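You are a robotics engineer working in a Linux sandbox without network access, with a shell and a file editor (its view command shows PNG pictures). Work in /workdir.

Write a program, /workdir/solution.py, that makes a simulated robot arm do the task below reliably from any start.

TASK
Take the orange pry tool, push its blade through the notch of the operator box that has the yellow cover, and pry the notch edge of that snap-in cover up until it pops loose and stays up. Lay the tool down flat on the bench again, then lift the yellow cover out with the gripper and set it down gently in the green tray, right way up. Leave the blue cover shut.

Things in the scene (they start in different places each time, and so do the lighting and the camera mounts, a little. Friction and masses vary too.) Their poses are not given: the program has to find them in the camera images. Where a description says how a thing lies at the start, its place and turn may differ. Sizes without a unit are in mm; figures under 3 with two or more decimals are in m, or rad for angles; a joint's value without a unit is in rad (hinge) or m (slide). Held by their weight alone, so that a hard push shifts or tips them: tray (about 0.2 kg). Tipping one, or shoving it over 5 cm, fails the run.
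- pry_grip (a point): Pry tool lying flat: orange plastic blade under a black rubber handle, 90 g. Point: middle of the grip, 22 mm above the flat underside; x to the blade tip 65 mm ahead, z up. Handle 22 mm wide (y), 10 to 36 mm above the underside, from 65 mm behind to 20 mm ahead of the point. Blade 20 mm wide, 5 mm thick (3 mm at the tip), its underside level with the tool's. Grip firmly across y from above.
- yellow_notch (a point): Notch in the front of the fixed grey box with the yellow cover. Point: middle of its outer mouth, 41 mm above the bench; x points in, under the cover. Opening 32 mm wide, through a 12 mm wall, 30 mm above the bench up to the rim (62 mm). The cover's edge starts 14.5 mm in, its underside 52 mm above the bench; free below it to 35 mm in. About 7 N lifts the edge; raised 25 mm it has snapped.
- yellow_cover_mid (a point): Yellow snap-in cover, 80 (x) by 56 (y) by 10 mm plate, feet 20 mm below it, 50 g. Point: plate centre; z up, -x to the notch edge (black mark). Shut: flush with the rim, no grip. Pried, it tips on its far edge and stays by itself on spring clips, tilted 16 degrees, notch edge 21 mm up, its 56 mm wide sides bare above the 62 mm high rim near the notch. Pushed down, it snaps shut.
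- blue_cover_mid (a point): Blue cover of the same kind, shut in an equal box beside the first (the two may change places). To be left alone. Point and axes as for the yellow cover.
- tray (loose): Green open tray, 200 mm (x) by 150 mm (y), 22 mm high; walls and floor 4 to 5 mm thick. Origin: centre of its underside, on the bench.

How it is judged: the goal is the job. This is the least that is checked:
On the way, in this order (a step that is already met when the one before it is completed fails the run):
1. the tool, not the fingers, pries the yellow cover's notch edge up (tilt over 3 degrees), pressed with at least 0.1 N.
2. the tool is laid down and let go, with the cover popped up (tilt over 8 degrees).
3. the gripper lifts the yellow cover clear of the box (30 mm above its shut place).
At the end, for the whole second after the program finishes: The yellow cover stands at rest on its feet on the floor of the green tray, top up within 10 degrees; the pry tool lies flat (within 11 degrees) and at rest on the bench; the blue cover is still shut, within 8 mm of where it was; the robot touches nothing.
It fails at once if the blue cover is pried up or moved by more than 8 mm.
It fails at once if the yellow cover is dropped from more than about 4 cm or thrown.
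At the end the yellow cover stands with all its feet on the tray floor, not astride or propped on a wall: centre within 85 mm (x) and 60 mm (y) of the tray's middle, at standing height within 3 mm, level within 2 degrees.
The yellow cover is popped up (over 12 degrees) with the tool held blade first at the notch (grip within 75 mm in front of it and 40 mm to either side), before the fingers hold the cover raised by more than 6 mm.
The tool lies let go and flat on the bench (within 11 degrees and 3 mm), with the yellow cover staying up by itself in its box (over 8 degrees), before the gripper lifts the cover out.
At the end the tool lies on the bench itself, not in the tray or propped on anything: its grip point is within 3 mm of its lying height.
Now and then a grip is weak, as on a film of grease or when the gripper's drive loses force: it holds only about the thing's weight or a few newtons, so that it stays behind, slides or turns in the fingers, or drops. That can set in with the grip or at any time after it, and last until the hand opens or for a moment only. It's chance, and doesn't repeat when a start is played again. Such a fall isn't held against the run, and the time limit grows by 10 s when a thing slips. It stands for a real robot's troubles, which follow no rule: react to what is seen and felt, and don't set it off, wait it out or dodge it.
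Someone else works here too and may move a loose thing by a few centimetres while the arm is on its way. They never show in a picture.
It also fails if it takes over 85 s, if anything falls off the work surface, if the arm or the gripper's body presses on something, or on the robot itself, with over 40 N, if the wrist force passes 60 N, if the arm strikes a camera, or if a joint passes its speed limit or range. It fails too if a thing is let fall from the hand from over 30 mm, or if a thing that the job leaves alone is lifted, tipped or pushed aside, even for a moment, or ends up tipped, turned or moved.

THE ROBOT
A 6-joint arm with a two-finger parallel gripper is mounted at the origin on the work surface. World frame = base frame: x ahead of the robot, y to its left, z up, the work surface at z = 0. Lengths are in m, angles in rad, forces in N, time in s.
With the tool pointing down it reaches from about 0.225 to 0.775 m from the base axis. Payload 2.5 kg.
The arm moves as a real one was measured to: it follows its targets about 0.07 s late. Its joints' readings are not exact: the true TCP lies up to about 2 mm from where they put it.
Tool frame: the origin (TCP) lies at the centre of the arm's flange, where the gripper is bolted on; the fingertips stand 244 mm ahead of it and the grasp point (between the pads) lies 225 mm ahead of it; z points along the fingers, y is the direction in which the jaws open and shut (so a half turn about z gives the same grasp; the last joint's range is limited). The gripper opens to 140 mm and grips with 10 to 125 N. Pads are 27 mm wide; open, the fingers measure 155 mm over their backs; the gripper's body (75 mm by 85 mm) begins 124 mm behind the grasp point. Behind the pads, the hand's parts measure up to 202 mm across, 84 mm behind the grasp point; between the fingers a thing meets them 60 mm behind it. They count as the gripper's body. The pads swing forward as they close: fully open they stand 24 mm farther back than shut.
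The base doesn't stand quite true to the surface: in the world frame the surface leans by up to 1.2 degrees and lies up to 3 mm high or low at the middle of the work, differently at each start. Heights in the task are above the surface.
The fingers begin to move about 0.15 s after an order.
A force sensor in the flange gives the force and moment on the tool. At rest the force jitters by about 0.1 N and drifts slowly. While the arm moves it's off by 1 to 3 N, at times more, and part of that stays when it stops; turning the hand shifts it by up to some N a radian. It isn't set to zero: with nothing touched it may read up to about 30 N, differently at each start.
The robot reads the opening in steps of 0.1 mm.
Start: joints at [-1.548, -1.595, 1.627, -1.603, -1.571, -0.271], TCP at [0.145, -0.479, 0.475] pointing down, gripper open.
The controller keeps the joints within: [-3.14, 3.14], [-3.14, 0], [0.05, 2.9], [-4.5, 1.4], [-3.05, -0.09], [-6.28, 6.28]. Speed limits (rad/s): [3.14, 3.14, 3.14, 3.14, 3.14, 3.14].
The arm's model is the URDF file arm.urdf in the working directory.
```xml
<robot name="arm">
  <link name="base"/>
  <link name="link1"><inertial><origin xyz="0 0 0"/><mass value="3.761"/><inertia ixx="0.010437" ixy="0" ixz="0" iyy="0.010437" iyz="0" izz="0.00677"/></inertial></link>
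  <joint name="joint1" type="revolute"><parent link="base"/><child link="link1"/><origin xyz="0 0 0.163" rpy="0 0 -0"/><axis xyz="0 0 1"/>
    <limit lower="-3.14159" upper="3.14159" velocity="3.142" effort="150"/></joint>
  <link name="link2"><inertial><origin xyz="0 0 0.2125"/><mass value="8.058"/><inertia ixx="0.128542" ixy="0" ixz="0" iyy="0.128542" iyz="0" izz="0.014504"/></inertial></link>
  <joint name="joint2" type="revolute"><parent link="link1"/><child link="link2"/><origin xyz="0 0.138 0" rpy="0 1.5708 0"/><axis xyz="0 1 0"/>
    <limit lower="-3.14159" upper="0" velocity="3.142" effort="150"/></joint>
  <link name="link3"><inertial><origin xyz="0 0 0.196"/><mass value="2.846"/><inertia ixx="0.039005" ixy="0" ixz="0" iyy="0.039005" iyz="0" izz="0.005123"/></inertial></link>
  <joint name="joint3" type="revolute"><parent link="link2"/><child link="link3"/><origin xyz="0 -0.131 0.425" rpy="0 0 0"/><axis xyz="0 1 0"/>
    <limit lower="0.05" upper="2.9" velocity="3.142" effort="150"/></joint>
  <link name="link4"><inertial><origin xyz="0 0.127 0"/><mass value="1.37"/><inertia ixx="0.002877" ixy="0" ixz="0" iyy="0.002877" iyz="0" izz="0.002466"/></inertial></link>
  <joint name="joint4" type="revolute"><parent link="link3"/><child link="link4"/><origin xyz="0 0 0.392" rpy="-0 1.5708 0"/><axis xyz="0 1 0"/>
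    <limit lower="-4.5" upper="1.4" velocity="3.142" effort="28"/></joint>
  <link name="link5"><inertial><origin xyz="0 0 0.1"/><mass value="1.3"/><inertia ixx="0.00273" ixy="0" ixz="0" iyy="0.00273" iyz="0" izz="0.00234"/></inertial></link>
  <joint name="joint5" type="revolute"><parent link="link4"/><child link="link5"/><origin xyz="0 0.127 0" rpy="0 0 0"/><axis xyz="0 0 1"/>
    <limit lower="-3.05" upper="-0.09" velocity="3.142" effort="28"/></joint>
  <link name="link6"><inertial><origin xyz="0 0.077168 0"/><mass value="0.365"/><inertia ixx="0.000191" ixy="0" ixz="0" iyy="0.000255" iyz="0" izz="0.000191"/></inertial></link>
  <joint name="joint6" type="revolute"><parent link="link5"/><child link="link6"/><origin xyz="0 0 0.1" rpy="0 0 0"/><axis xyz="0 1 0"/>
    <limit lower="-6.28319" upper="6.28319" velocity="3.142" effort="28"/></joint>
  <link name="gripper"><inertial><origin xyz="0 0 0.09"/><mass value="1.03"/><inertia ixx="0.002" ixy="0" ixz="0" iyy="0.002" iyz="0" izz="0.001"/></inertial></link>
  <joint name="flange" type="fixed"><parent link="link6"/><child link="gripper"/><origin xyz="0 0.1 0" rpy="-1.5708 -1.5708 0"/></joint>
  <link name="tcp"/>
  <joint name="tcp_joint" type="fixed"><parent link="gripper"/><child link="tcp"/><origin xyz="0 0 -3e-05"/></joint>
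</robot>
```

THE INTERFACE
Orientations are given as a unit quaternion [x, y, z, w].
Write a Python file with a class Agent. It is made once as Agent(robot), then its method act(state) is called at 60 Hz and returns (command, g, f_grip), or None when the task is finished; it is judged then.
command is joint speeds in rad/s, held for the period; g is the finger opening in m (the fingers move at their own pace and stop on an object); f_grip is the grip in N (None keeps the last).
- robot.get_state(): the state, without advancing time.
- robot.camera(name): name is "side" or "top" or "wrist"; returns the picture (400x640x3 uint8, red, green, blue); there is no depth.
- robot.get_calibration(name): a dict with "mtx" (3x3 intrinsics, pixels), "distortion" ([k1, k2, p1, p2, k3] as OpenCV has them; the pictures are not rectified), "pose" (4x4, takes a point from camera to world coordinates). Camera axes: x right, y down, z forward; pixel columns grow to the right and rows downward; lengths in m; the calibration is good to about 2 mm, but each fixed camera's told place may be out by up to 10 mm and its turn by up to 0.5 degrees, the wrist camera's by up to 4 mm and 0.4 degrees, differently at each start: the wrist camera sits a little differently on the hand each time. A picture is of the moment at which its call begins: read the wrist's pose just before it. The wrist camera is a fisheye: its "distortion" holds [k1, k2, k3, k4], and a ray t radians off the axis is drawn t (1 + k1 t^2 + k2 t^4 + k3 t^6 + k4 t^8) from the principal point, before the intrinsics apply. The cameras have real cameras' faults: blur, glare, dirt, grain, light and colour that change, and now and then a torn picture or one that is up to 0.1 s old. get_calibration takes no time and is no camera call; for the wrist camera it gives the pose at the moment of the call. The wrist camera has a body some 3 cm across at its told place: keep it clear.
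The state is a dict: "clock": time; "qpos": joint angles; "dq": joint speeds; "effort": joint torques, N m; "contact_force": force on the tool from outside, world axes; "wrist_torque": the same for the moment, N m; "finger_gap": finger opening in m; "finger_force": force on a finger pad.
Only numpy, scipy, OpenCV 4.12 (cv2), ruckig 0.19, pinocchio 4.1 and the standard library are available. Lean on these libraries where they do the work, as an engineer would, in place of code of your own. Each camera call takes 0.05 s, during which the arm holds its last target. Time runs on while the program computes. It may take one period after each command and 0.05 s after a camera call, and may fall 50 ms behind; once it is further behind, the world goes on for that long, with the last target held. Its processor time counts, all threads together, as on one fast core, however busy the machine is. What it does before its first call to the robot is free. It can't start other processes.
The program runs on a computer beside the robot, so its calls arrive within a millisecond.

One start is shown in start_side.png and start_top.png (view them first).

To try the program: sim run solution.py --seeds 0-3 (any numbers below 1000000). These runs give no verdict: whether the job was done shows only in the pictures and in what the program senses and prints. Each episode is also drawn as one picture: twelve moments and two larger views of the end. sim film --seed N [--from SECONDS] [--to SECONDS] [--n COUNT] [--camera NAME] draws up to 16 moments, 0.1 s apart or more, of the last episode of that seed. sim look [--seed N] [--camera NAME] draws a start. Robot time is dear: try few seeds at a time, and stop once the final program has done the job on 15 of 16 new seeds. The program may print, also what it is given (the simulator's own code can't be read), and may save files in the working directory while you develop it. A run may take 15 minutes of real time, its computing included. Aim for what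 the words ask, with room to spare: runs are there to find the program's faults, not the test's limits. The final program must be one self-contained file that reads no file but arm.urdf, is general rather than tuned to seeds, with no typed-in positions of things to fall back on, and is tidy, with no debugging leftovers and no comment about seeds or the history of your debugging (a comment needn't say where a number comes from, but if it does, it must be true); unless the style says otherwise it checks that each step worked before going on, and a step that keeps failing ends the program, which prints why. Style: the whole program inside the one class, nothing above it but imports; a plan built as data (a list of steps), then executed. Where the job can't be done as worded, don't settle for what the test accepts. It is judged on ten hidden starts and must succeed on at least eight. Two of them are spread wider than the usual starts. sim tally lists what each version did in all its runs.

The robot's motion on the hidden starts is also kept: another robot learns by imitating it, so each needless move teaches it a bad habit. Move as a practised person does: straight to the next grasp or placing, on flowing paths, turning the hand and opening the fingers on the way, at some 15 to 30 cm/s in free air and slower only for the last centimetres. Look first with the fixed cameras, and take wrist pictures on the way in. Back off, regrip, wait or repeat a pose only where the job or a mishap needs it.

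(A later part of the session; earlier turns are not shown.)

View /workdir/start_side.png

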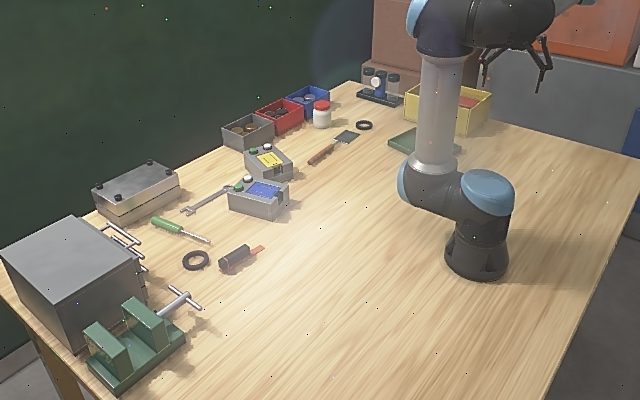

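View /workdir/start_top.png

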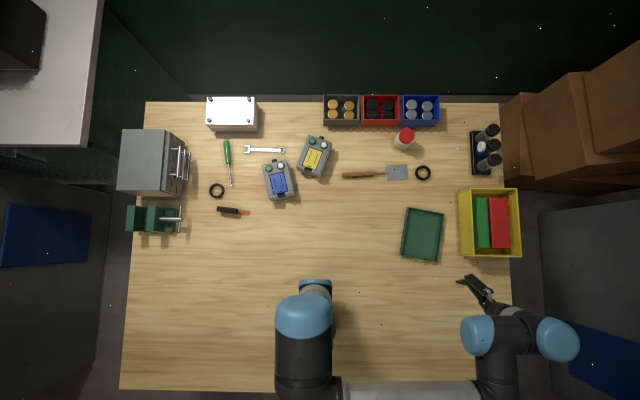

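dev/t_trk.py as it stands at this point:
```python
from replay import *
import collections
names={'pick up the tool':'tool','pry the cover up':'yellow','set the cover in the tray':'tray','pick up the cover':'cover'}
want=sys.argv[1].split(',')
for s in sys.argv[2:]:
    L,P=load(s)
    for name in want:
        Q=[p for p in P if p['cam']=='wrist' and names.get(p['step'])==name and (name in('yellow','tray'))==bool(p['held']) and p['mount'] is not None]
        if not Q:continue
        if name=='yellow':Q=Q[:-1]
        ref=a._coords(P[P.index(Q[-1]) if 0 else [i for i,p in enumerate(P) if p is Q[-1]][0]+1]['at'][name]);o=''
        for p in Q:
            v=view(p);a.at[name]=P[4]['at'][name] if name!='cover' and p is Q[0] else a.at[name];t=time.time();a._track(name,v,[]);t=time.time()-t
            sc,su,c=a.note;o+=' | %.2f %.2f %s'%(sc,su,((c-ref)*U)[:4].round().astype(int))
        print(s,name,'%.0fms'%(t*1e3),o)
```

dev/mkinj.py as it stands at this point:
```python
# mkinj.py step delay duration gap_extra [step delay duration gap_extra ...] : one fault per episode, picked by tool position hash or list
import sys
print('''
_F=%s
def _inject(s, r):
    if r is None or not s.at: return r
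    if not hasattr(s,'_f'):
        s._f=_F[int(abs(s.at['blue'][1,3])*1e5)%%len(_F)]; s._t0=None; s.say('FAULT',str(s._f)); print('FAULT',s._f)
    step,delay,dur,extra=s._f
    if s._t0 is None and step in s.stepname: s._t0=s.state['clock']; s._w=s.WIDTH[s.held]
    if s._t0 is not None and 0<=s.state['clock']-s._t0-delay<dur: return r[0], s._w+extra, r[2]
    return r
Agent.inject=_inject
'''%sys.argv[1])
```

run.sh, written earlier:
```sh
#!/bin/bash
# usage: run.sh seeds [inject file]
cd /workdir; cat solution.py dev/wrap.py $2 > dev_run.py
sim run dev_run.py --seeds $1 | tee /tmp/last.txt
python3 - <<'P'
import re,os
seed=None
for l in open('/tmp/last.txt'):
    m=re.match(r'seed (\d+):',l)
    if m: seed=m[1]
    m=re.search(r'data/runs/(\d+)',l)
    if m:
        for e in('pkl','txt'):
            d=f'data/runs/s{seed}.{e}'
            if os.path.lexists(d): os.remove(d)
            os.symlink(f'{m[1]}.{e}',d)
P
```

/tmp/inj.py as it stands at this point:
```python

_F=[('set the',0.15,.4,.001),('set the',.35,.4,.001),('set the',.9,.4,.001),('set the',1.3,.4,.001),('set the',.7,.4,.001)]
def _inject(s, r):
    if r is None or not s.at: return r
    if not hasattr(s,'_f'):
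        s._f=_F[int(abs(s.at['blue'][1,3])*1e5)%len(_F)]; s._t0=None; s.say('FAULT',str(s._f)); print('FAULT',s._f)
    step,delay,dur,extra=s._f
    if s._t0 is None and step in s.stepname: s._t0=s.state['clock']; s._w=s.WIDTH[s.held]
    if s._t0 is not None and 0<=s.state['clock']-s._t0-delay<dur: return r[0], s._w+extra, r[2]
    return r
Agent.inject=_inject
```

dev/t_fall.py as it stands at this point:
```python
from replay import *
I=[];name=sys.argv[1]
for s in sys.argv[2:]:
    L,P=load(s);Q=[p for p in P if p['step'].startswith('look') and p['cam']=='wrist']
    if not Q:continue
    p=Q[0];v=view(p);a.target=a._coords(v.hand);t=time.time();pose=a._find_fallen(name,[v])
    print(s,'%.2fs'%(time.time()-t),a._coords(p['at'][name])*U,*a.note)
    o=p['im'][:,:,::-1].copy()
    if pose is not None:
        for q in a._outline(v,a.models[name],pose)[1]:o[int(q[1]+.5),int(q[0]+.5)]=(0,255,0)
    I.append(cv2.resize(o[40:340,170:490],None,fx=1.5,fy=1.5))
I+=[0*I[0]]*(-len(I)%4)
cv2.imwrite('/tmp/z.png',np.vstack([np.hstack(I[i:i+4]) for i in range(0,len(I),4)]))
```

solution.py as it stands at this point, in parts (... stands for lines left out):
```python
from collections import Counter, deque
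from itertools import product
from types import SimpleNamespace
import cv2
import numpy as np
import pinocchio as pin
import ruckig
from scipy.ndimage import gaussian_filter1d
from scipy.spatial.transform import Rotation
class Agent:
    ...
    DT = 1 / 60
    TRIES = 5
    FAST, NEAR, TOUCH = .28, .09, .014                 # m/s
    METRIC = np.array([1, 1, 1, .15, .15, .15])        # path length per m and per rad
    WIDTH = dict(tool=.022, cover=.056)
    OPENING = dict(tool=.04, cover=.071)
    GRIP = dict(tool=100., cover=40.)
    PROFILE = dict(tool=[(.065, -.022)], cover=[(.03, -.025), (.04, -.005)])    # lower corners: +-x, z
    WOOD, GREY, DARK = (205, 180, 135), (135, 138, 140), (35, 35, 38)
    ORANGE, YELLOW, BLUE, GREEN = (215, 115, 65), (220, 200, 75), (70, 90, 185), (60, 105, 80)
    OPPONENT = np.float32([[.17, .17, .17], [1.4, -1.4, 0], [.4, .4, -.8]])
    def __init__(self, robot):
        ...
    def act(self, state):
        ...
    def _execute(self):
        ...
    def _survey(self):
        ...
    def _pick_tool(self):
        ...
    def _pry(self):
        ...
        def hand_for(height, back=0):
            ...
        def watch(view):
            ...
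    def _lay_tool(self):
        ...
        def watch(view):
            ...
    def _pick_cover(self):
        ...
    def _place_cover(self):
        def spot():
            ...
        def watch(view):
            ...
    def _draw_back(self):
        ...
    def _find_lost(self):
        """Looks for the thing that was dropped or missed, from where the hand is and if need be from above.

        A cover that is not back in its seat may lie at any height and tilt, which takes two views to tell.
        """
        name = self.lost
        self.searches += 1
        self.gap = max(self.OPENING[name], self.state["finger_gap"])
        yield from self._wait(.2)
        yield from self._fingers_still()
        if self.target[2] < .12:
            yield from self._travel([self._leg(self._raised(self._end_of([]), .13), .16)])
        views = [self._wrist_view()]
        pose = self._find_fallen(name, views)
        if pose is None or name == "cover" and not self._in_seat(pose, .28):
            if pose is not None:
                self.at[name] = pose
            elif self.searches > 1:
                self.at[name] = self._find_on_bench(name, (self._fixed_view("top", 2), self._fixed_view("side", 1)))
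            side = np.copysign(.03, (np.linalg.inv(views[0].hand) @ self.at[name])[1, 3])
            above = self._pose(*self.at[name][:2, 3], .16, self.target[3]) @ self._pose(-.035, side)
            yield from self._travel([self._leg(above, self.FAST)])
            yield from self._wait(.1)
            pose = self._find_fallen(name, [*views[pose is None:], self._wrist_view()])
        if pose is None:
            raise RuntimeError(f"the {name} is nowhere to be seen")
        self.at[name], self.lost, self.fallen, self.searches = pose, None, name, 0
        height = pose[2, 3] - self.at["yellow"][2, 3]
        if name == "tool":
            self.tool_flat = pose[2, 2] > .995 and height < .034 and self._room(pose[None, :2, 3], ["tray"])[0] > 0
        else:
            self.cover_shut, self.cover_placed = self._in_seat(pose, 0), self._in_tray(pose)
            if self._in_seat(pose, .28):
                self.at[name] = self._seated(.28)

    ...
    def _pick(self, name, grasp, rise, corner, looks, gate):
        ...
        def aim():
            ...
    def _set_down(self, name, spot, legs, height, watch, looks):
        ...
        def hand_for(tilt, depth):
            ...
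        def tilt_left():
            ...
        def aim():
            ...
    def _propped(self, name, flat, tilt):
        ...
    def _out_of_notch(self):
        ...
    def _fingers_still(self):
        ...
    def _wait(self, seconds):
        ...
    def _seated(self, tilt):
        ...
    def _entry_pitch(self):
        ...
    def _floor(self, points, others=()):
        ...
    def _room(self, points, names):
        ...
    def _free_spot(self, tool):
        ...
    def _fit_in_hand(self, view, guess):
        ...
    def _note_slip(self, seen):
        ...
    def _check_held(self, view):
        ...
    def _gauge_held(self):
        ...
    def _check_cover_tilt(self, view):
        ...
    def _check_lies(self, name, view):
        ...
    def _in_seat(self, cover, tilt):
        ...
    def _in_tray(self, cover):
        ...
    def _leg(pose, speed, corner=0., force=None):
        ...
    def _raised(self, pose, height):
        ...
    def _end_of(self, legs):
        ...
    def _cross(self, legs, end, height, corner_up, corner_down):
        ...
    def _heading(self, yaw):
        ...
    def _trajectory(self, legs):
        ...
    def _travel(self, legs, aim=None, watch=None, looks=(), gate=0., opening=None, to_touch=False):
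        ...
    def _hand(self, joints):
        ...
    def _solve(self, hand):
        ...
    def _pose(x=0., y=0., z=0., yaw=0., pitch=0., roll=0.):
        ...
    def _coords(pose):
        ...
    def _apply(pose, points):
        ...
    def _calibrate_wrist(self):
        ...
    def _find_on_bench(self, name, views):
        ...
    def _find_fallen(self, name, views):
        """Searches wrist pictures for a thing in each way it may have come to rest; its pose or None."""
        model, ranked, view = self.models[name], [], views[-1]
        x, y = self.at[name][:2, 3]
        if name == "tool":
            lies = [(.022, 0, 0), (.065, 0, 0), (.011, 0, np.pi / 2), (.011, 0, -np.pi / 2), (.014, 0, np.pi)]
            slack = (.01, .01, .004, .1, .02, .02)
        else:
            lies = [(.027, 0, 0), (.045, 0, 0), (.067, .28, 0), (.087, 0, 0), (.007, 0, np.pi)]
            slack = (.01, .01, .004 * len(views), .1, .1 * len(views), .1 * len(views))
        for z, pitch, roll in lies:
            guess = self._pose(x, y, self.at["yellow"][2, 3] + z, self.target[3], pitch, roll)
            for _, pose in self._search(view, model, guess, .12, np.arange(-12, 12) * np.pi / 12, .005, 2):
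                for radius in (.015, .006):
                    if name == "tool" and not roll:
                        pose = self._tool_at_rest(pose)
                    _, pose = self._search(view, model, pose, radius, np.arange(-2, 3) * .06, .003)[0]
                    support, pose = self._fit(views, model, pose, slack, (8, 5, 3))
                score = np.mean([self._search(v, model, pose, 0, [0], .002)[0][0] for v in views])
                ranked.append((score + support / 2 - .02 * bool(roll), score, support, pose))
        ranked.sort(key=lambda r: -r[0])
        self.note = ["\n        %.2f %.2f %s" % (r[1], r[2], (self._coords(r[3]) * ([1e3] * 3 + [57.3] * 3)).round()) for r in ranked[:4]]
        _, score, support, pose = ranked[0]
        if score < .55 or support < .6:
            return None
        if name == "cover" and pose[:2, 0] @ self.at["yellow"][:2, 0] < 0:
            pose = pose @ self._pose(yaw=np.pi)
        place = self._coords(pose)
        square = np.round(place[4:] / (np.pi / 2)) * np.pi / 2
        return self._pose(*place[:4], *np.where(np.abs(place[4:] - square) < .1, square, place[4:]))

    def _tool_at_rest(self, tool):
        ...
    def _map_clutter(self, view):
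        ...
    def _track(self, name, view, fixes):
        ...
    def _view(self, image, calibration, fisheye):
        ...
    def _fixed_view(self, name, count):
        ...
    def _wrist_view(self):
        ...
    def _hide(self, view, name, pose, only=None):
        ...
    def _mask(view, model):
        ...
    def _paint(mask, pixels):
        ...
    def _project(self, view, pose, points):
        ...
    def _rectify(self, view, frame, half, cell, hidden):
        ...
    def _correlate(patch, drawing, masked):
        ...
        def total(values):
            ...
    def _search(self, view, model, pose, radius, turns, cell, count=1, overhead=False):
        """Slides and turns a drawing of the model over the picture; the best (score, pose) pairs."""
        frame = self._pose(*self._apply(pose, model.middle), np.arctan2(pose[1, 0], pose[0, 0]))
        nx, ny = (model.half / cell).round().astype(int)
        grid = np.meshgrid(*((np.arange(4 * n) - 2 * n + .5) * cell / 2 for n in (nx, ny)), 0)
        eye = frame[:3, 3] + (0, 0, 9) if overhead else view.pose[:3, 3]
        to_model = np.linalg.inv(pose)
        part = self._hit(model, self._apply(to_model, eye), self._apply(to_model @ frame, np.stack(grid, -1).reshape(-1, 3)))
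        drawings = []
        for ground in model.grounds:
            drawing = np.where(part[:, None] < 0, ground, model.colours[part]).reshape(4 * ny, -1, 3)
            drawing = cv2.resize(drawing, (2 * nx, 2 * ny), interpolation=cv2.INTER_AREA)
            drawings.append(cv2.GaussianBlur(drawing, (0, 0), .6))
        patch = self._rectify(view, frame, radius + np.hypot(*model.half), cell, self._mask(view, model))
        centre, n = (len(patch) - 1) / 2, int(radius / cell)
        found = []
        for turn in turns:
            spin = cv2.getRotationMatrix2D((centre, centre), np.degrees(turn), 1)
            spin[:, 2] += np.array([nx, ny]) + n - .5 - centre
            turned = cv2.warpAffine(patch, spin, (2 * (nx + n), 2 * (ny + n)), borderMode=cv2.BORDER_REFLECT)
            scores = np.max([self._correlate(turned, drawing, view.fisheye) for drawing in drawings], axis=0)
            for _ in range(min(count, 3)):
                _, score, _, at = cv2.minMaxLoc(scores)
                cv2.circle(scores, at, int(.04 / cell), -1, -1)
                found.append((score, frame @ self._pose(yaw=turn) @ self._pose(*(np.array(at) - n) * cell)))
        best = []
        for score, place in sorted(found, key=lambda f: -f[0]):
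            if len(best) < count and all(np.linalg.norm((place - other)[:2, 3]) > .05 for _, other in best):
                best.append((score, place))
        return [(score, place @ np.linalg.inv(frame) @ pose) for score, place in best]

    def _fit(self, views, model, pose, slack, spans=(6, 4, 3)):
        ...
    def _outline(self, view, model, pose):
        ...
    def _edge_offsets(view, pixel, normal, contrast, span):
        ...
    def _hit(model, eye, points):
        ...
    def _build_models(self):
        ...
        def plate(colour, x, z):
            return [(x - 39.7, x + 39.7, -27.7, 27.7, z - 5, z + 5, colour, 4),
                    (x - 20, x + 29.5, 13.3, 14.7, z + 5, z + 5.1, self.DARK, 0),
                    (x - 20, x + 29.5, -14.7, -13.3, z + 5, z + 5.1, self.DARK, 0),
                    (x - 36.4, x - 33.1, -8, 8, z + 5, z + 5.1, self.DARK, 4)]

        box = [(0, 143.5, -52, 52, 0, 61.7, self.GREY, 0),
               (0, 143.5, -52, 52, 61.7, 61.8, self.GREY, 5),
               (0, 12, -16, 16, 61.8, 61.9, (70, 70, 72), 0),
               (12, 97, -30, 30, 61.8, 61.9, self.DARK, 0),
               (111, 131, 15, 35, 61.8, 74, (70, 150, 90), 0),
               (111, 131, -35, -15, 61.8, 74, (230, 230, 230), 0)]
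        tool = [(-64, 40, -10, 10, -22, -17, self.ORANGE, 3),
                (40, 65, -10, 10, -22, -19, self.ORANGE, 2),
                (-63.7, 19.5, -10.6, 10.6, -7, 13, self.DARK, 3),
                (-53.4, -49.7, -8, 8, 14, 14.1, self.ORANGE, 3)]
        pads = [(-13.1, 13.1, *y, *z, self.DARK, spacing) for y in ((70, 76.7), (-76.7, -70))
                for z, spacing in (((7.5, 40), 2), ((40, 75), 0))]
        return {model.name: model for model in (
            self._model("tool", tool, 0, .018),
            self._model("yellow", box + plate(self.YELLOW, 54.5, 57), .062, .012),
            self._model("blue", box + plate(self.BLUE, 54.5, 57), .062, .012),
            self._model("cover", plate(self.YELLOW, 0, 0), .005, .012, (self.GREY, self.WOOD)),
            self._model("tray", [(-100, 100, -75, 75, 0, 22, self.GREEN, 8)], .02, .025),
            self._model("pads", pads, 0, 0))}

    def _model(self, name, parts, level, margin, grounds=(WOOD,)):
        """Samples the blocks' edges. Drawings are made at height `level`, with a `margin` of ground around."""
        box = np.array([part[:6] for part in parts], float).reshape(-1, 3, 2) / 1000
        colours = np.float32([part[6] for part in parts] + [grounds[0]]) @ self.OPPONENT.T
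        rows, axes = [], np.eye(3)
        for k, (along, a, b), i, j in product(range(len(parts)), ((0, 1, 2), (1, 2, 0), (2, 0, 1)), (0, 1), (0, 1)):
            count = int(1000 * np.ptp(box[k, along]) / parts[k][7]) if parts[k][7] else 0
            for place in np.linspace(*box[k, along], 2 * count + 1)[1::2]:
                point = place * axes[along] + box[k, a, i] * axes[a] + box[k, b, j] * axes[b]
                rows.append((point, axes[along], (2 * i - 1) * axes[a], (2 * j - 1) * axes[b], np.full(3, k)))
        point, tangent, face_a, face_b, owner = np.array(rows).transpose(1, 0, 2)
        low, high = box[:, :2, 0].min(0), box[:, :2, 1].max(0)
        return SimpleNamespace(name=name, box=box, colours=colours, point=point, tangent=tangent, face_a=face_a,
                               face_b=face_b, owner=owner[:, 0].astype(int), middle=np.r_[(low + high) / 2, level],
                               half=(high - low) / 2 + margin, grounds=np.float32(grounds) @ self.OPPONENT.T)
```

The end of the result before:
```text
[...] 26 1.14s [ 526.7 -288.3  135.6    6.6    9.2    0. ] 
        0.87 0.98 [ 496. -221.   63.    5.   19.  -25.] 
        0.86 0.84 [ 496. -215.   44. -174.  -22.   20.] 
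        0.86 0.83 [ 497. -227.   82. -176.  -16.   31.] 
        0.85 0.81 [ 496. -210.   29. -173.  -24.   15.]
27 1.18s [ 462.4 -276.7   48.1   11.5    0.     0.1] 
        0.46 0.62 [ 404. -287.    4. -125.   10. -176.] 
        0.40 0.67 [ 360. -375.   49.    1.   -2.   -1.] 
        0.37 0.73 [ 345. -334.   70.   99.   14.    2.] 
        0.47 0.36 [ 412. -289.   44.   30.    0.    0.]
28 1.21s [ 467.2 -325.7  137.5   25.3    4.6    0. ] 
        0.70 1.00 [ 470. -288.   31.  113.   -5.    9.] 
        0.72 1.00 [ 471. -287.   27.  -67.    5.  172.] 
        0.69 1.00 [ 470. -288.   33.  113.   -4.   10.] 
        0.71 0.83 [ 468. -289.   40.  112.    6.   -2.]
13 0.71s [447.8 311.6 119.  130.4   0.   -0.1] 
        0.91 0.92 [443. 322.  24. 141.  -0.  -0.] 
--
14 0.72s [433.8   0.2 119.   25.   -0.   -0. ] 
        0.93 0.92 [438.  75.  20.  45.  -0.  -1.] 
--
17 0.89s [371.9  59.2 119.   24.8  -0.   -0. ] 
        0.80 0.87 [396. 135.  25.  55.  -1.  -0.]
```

```bash
cd /workdir; python3 - <<'E'
exec(open('dev/ed.py').read())
between("        drawings = []","        patch = self._rectify(view, frame",'''        drawing = cv2.resize(model.colours[part].reshape(4 * ny, -1, 3), (2 * nx, 2 * ny), interpolation=cv2.INTER_AREA)
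        drawing = cv2.GaussianBlur(drawing, (0, 0), .6) * model.weights
''')
rep("self._mask(view, model))\n        centre","self._mask(view, model))\n        patch[..., :3] *= model.weights\n        centre")
rep("scores = np.max([self._correlate(turned, drawing, view.fisheye) for drawing in drawings], axis=0)","scores = self._correlate(turned, drawing, view.fisheye)")
rep(".005, .012, (self.GREY, self.WOOD))",".005, .012, self.GREY, (.2, .5, 1))");rep("margin, grounds=(WOOD,)):","margin, ground=WOOD, weights=(1, 1, 1)):")
rep("[grounds[0]]","[ground]");rep("grounds=np.float32(grounds) @ self.OPPONENT.T)","weights=np.float32(weights))")
rep('''"""Samples the blocks' edges. Drawings are made at height `level`, with a `margin` of ground around."""''','''"""Samples the blocks' edges.

        Drawings are made at height `level` with a `margin` of `ground` around them, and are
        matched with `weights` on brightness, red against green and yellow against blue.
        """''')
rep('''                ranked.append((score + support / 2 - .02''','''                if roll and pose[2, 3] > self.at["yellow"][2, 3] + .018:
                    continue
                ranked.append((score + support / 2 - .02''')
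save()
E
python3 dev/t_fall.py cover $(seq 21 28); python3 dev/t_trk.py cover $(seq 0 12)
```

```text
21 0.89s [ 651.6 -207.   135.2   -1.3    9.9    0. ] 
        0.83 1.00 [ 660. -308.    9.   59.    0.  179.] 
        0.81 0.89 [ 660. -308.   11.   59.   -1.   -2.] 
        0.79 0.86 [ 660. -307.   17. -120.    8.    4.] 
        0.66 0.68 [ 660. -303.   71.   58.   31.   -3.]
22 0.91s [633.4 105.4 133.5  29.9  13.9   0. ] 
        0.96 0.92 [646. 171.  57.  27.   6. -20.] 
        0.95 0.92 [646. 172.  55.  27.   6. -20.] 
        0.94 0.82 [ 646.  170.   60. -153.   -7.   21.] 
        0.92 0.61 [645. 176.  37.  27.   2.  -9.]
23 0.85s [488.2 -96.8 136.2  -3.9   7.6   0. ] 
        0.78 0.85 [475. -10.  43.  31.   9.   3.] 
        0.76 0.83 [474.  -7.  36.  31.   7.   7.] 
        0.78 0.78 [473. -19.  61.  28.   0.  -9.] 
        0.77 0.80 [471. -30.  86.  26.  -6. -20.]
24 0.48s [ 538.9 -248.6  137.6   22.8    3.3    0. ] 
        0.50 0.58 [ 559. -154.   68.   31.   15.   -1.] 
        0.52 0.50 [ 551. -163.   83. -158.    3.   13.] 
        0.49 0.41 [ 565. -133.   39.   -3.  -16.    5.] 
        0.44 0.51 [ 570. -111.    4. -164.   13. -173.]
25 0.47s [ 555.7 -213.5  134.2   11.3   12.2    0. ] 
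        0.96 0.89 [ 596. -157.   55.   12.   25.  -12.] 
        0.95 0.89 [ 595. -158.   59.   12.   25.  -13.] 
        0.95 0.84 [ 594. -160.   66.   12.   26.  -15.] 
        0.95 0.83 [ 597. -155.   46.   13.   23.  -10.]
26 0.46s [ 526.7 -288.3  135.6    6.6    9.2    0. ] 
        0.93 0.98 [ 496. -221.   63.    5.   19.  -25.] 
        0.92 0.83 [ 497. -227.   82. -176.  -16.   31.] 
        0.92 0.84 [ 496. -214.   43. -174.  -22.   20.] 
        0.91 0.81 [ 496. -210.   30. -173.  -24.   15.]
27 0.46s [ 462.4 -276.7   48.1   11.5    0.     0.1] 
        0.54 0.66 [ 372. -375.   49.    0.    4.    0.] 
        0.49 0.70 [ 347. -345.   71.   99.   14.    3.] 
        0.50 0.64 [ 357. -380.   31.   -1.    1.    0.] 
        0.52 0.62 [ 404. -287.    4. -125.   10. -176.]
28 0.52s [ 467.2 -325.7  137.5   25.3    4.6    0. ] 
        0.85 1.00 [ 470. -288.   31.  113.   -5.    9.] 
        0.84 1.00 [ 470. -288.   33.  113.   -4.   10.] 
        0.85 0.83 [ 468. -289.   40.  112.    6.   -2.] 
        0.81 0.57 [ 464. -292.   56.  107.   16.  -13.]
0 cover 14ms  | 0.96 1.00 [0 0 0 0] | 0.96 0.99 [0 0 1 0]
1 cover 14ms  | 0.97 0.99 [0 0 0 0] | 0.97 0.92 [0 0 1 0]
2 cover 14ms  | 0.97 1.00 [0 0 0 0] | 0.97 1.00 [0 0 1 0]
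3 cover 14ms  | 0.96 0.95 [1 1 0 0] | 0.96 0.78 [-1  0  0  0]
4 cover 14ms  | 0.98 1.00 [0 0 1 0] | 0.97 0.99 [0 0 1 0]
5 cover 14ms  | 0.96 1.00 [0 0 0 0] | 0.94 1.00 [0 0 1 0]
6 cover 17ms  | 0.98 0.99 [0 1 0 0] | 0.93 0.96 [0 0 1 0]
7 cover 19ms  | 0.94 0.95 [1 1 0 0] | 0.95 0.84 [-1  0  1  0]
8 cover 21ms  | 0.98 1.00 [0 0 1 0] | 0.97 0.99 [0 0 1 0]
9 cover 21ms  | 0.96 0.97 [0 0 1 0] | 0.94 0.97 [0 0 0 0]
10 cover 21ms  | 0.98 1.00 [0 0 1 0] | 0.97 0.99 [0 0 1 0]
11 cover 22ms  | 0.98 0.97 [0 0 0 0] | 0.97 0.97 [0 0 0 0]
12 cover 21ms  | 0.97 0.97 [1 0 0 0] | 0.97 0.96 [0 0 1 0]
```

```bash
cd /workdir; python3 - <<'E'
exec(open('dev/ed.py').read())
between("        pose = self._find_fallen(name, views)\n","        self.at[name], self.lost, self.fallen",'''        score, pose = self._find_fallen(name, views)
        if score < .95 or name == "cover" and not self._in_seat(pose, .28):
            if score > .75:
                self.at[name] = pose if pose[2, 2] > .5 else self._pose(*pose[:3, 3])
            elif self.searches > 1:
                self.at[name] = self._find_on_bench(name, (self._fixed_view("top", 2), self._fixed_view("side", 1)))
            side = np.copysign(.03, (np.linalg.inv(views[0].hand) @ self.at[name])[1, 3])
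            above = self._pose(*self.at[name][:2, 3], .16, self.target[3]) @ self._pose(-.035, side)
            yield from self._travel([self._leg(above, self.FAST)])
            yield from self._wait(.1)
            score, pose = self._find_fallen(name, [*(views if score > .75 else []), self._wrist_view()])
        if score < .95:
            raise RuntimeError(f"the {name} is not seen lying in any way it could be picked up")
''')
rep("its pose or None.","score and pose.")
between("        _, score, support, pose = ranked[0]","        if name == \"cover\" and pose[:2, 0]",'''        score, _, _, pose = ranked[0]
''')
rep("return self._pose(*place[:4], *np.where","return score, self._pose(*place[:4], *np.where")
save()
E
sed -i 's/pose=a._find_fallen(name,\[v\])/pose=a._find_fallen(name,[v])[1]/' dev/t_fall.py
python3 dev/mkinj.py "[('set the',0.15,.4,.001),('set the',.35,.4,.001),('set the',.9,.4,.001),('set the',1.3,.4,.001),('set the',.7,.4,.001)]" > /tmp/inj.py; dev/run.sh 22-26 /tmp/inj.py | grep -v -e drawn -e printed -e data/runs; for s in 24 26; do sed -n '/set the cover/,$p' data/runs/s$s.txt; done
```

```text
seed 22: ran (26.17 s, 1.05 s of it while the program computed)
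  peaks (forces smoothed over 0.04 s; joint_speed as a share of its limit): {'wrist_N': 10.72, 'joint_speed': 0.8}
    FAULT ('set the', 0.35, 0.4, 0.001)
    Could not set the cover in the tray: the cover slipped out of the fingers.
    Done: the cover stands in the tray and the tool lies on the bench.
seed 23: ran (26.09 s, 0.97 s of it while the program computed)
  peaks (forces smoothed over 0.04 s; joint_speed as a share of its limit): {'wrist_N': 13.66, 'joint_speed': 0.44}; upsets: ['pry_tool was moved 27 mm at 3.2 s']
    FAULT ('set the', 0.9, 0.4, 0.001)
    Could not set the cover in the tray: the cover slipped out of the fingers.
    Done: the cover stands in the tray and the tool lies on the bench.
seed 24: ran (29.52 s, 2.5 s of it while the program computed)
  peaks (forces smoothed over 0.04 s; joint_speed as a share of its limit): {'wrist_N': 17.25, 'joint_speed': 0.31}; upsets: ['pry_tool was moved 35 mm at 3.7 s']
    FAULT ('set the', 0.7, 0.4, 0.001)
    Could not pry the cover up: the tool has shifted in the fingers.
    Could not set the cover in the tray: the cover slipped out of the fingers.
    Could not look for what is missing: the cover is not seen lying in any way it could be picked up.
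    Giving up: the cover has fallen over, and this program cannot right it.
seed 25: ran (38.66 s, 4.29 s of it while the program computed)
  peaks (forces smoothed over 0.04 s; joint_speed as a share of its limit): {'wrist_N': 26.11, 'joint_speed': 0.3}
    FAULT ('set the', 0.35, 0.4, 0.001)
    Could not set the cover in the tray: the cover slipped out of the fingers.
    Could not pick up the cover: the fingers closed to 36 mm.
    Could not pick up the cover: the fingers closed to 37 mm.
    Could not pick up the cover: the fingers closed to 37 mm.
    Could not pick up the cover: the fingers closed to 37 mm.
    Giving up: 5 tries to pick up the cover were not enough; last, the fingers closed to 37 mm.
seed 26: ran (25.41 s, 1.04 s of it while the program computed)
  peaks (forces smoothed over 0.04 s; joint_speed as a share of its limit): {'wrist_N': 11.45, 'joint_speed': 0.34}
    FAULT ('set the', 0.35, 0.4, 0.001)
    Could not set the cover in the tray: the cover slipped out of the fingers.
    Done: the cover stands in the tray and the tool lies on the bench.
5 run
21.10 == set the cover in the tray
22.32   _check_held  0.20 None -> False | pic 28 z148 v27 4ms
22.32   _track tray 0.81 0.83 [ 547.2 -310.9   -5.1    4.4    0.2    0.3] -> False | pic 28 z148 v27 24ms
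22.72 !! the cover slipped out of the fingers
22.72 == look for what is missing
23.23   _find_fallen cover 
        0.72 0.58 [ 412. -192.   66. -178.   28.   10.] 
        0.64 0.75 [ 508. -161.    1.   23.    0.  147.] 
        0.70 0.35 [ 415. -198.   89. -178.    3.    3.] 
        0.55 0.61 [ 561. -146.   51. -156.   -1.  -12.] -> 1.01 [ 411.6 -192.3   66.5    2.4  -27.6  -10. ] | pic 29 z123 v0 512ms
25.03   _find_fallen cover 
        0.62 0.61 [ 433. -206.   14. -165.  -12.   14.] 
        0.54 0.49 [ 428. -199.   63. -158.   34.    0.] 
        0.52 0.47 [ 428. -199.   63.   22.  -34.    1.] 
        0.36 0.54 [ 428. -200.   50.   21.  -20.   14.] -> 0.93 [ 433.4 -205.5   13.7   15.3   12.2  -14. ] | pic 30 z160 v0 793ms
25.03 !! the cover is not seen lying in any way it could be picked up
25.03 == look for what is missing
25.95   _find_fallen cover 
        0.82 0.74 [ 431. -203.   30. -160.    6.   -2.] 
        0.81 0.71 [ 431. -201.   36.   20.  -11.    5.] 
        0.81 0.62 [ 430. -200.   48. -159.   25.   -9.] 
        0.75 0.53 [ 435. -195.   78. -159.   21.   -5.] -> 1.19 [ 431.2 -202.5   29.5   19.7   -0.     0. ] | pic 31 z160 v0 484ms
27.37   _find_fallen cover 
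        0.78 0.67 [ 432. -207.   14. -162.   -2.  167.] 
        0.77 0.53 [ 433. -206.   20.   18.    1.    7.] 
        0.76 0.53 [ 432. -206.   21.   18.   -4.   18.] 
        0.73 0.55 [ 432. -206.   23.   18.    0.   28.] -> 1.10 [ 432.  -206.8   14.4   18.1   -0.  -166.9] | pic 32 z160 v0 889ms
14.57 == set the cover in the tray
15.82 !! the cover slipped out of the fingers
15.82 == look for what is missing
16.33   _find_fallen cover 
        0.92 0.98 [ 496. -220.   62.    5.   19.  -25.] 
        0.92 0.83 [ 497. -227.   82. -176.  -16.   31.] 
        0.91 0.81 [ 496. -214.   43. -174.  -22.   20.] 
        0.91 0.80 [ 496. -210.   30. -173.  -24.   15.] -> 1.41 [ 496.3 -220.4   62.2    4.6   18.6  -25.4] | pic 18 z147 v0 900ms
18.04   _find_fallen cover 
        0.93 0.86 [ 500. -222.   68.    6.   24.  -25.] 
        0.92 0.86 [ 500. -222.   68.    6.   23.  -25.] 
        0.93 0.85 [ 500. -222.   68.    6.   24.  -25.] 
        0.92 0.74 [ 499. -222.   68. -174.  -23.   25.] -> 1.36 [ 499.8 -222.4   67.6    5.9   23.7  -25.3] | pic 19 z160 v0 880ms
18.04 == pick up the cover
18.66   _track cover 0.94 0.89 [ 500.  -222.6   66.9    5.7   23.7  -25.3] -> False | pic 20 z157 v2 24ms
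18.89   _track cover 0.94 0.97 [ 499.9 -222.8   66.3    5.3   23.7  -25.4] -> True | pic 21 z138 v14 20ms
20.39 == set the cover in the tray
21.49   _check_held  0.84 [ 0.1  1.4 -1.2 -0.2  1.8  0. ] -> True | pic 23 z148 v25 4ms
21.49   _track tray 0.93 0.98 [ 560.5 -385.3    1.9   10.6   -0.1   -0.1] -> False | pic 23 z148 v25 20ms
21.89   _check_held  0.93 [ 0.2  1.2 -0.8 -0.1  0.7  0. ] -> True | pic 24 z109 v19 4ms
21.89   _track tray 0.92 1.00 [ 559.7 -385.5    1.    10.6    0.2   -0.2] -> True | pic 24 z109 v19 32ms
22.49   _check_held  0.95 [ 0.3  0.7  0.9 -0.3 -1.   0. ] -> True | pic 25 z49 v4 4ms
22.84   _check_lies cover 1.00 [ 2.2  4.4 -4.2  0.4  0.1 -2. ] -> None | pic 26 z49 v0 12ms
22.84 == draw back and check
23.91   _check_lies cover 1.00 [ 0.2  0.3  0.3 -0.1 -0.6 -0.3] -> None | pic 27 z129 v1 8ms
```

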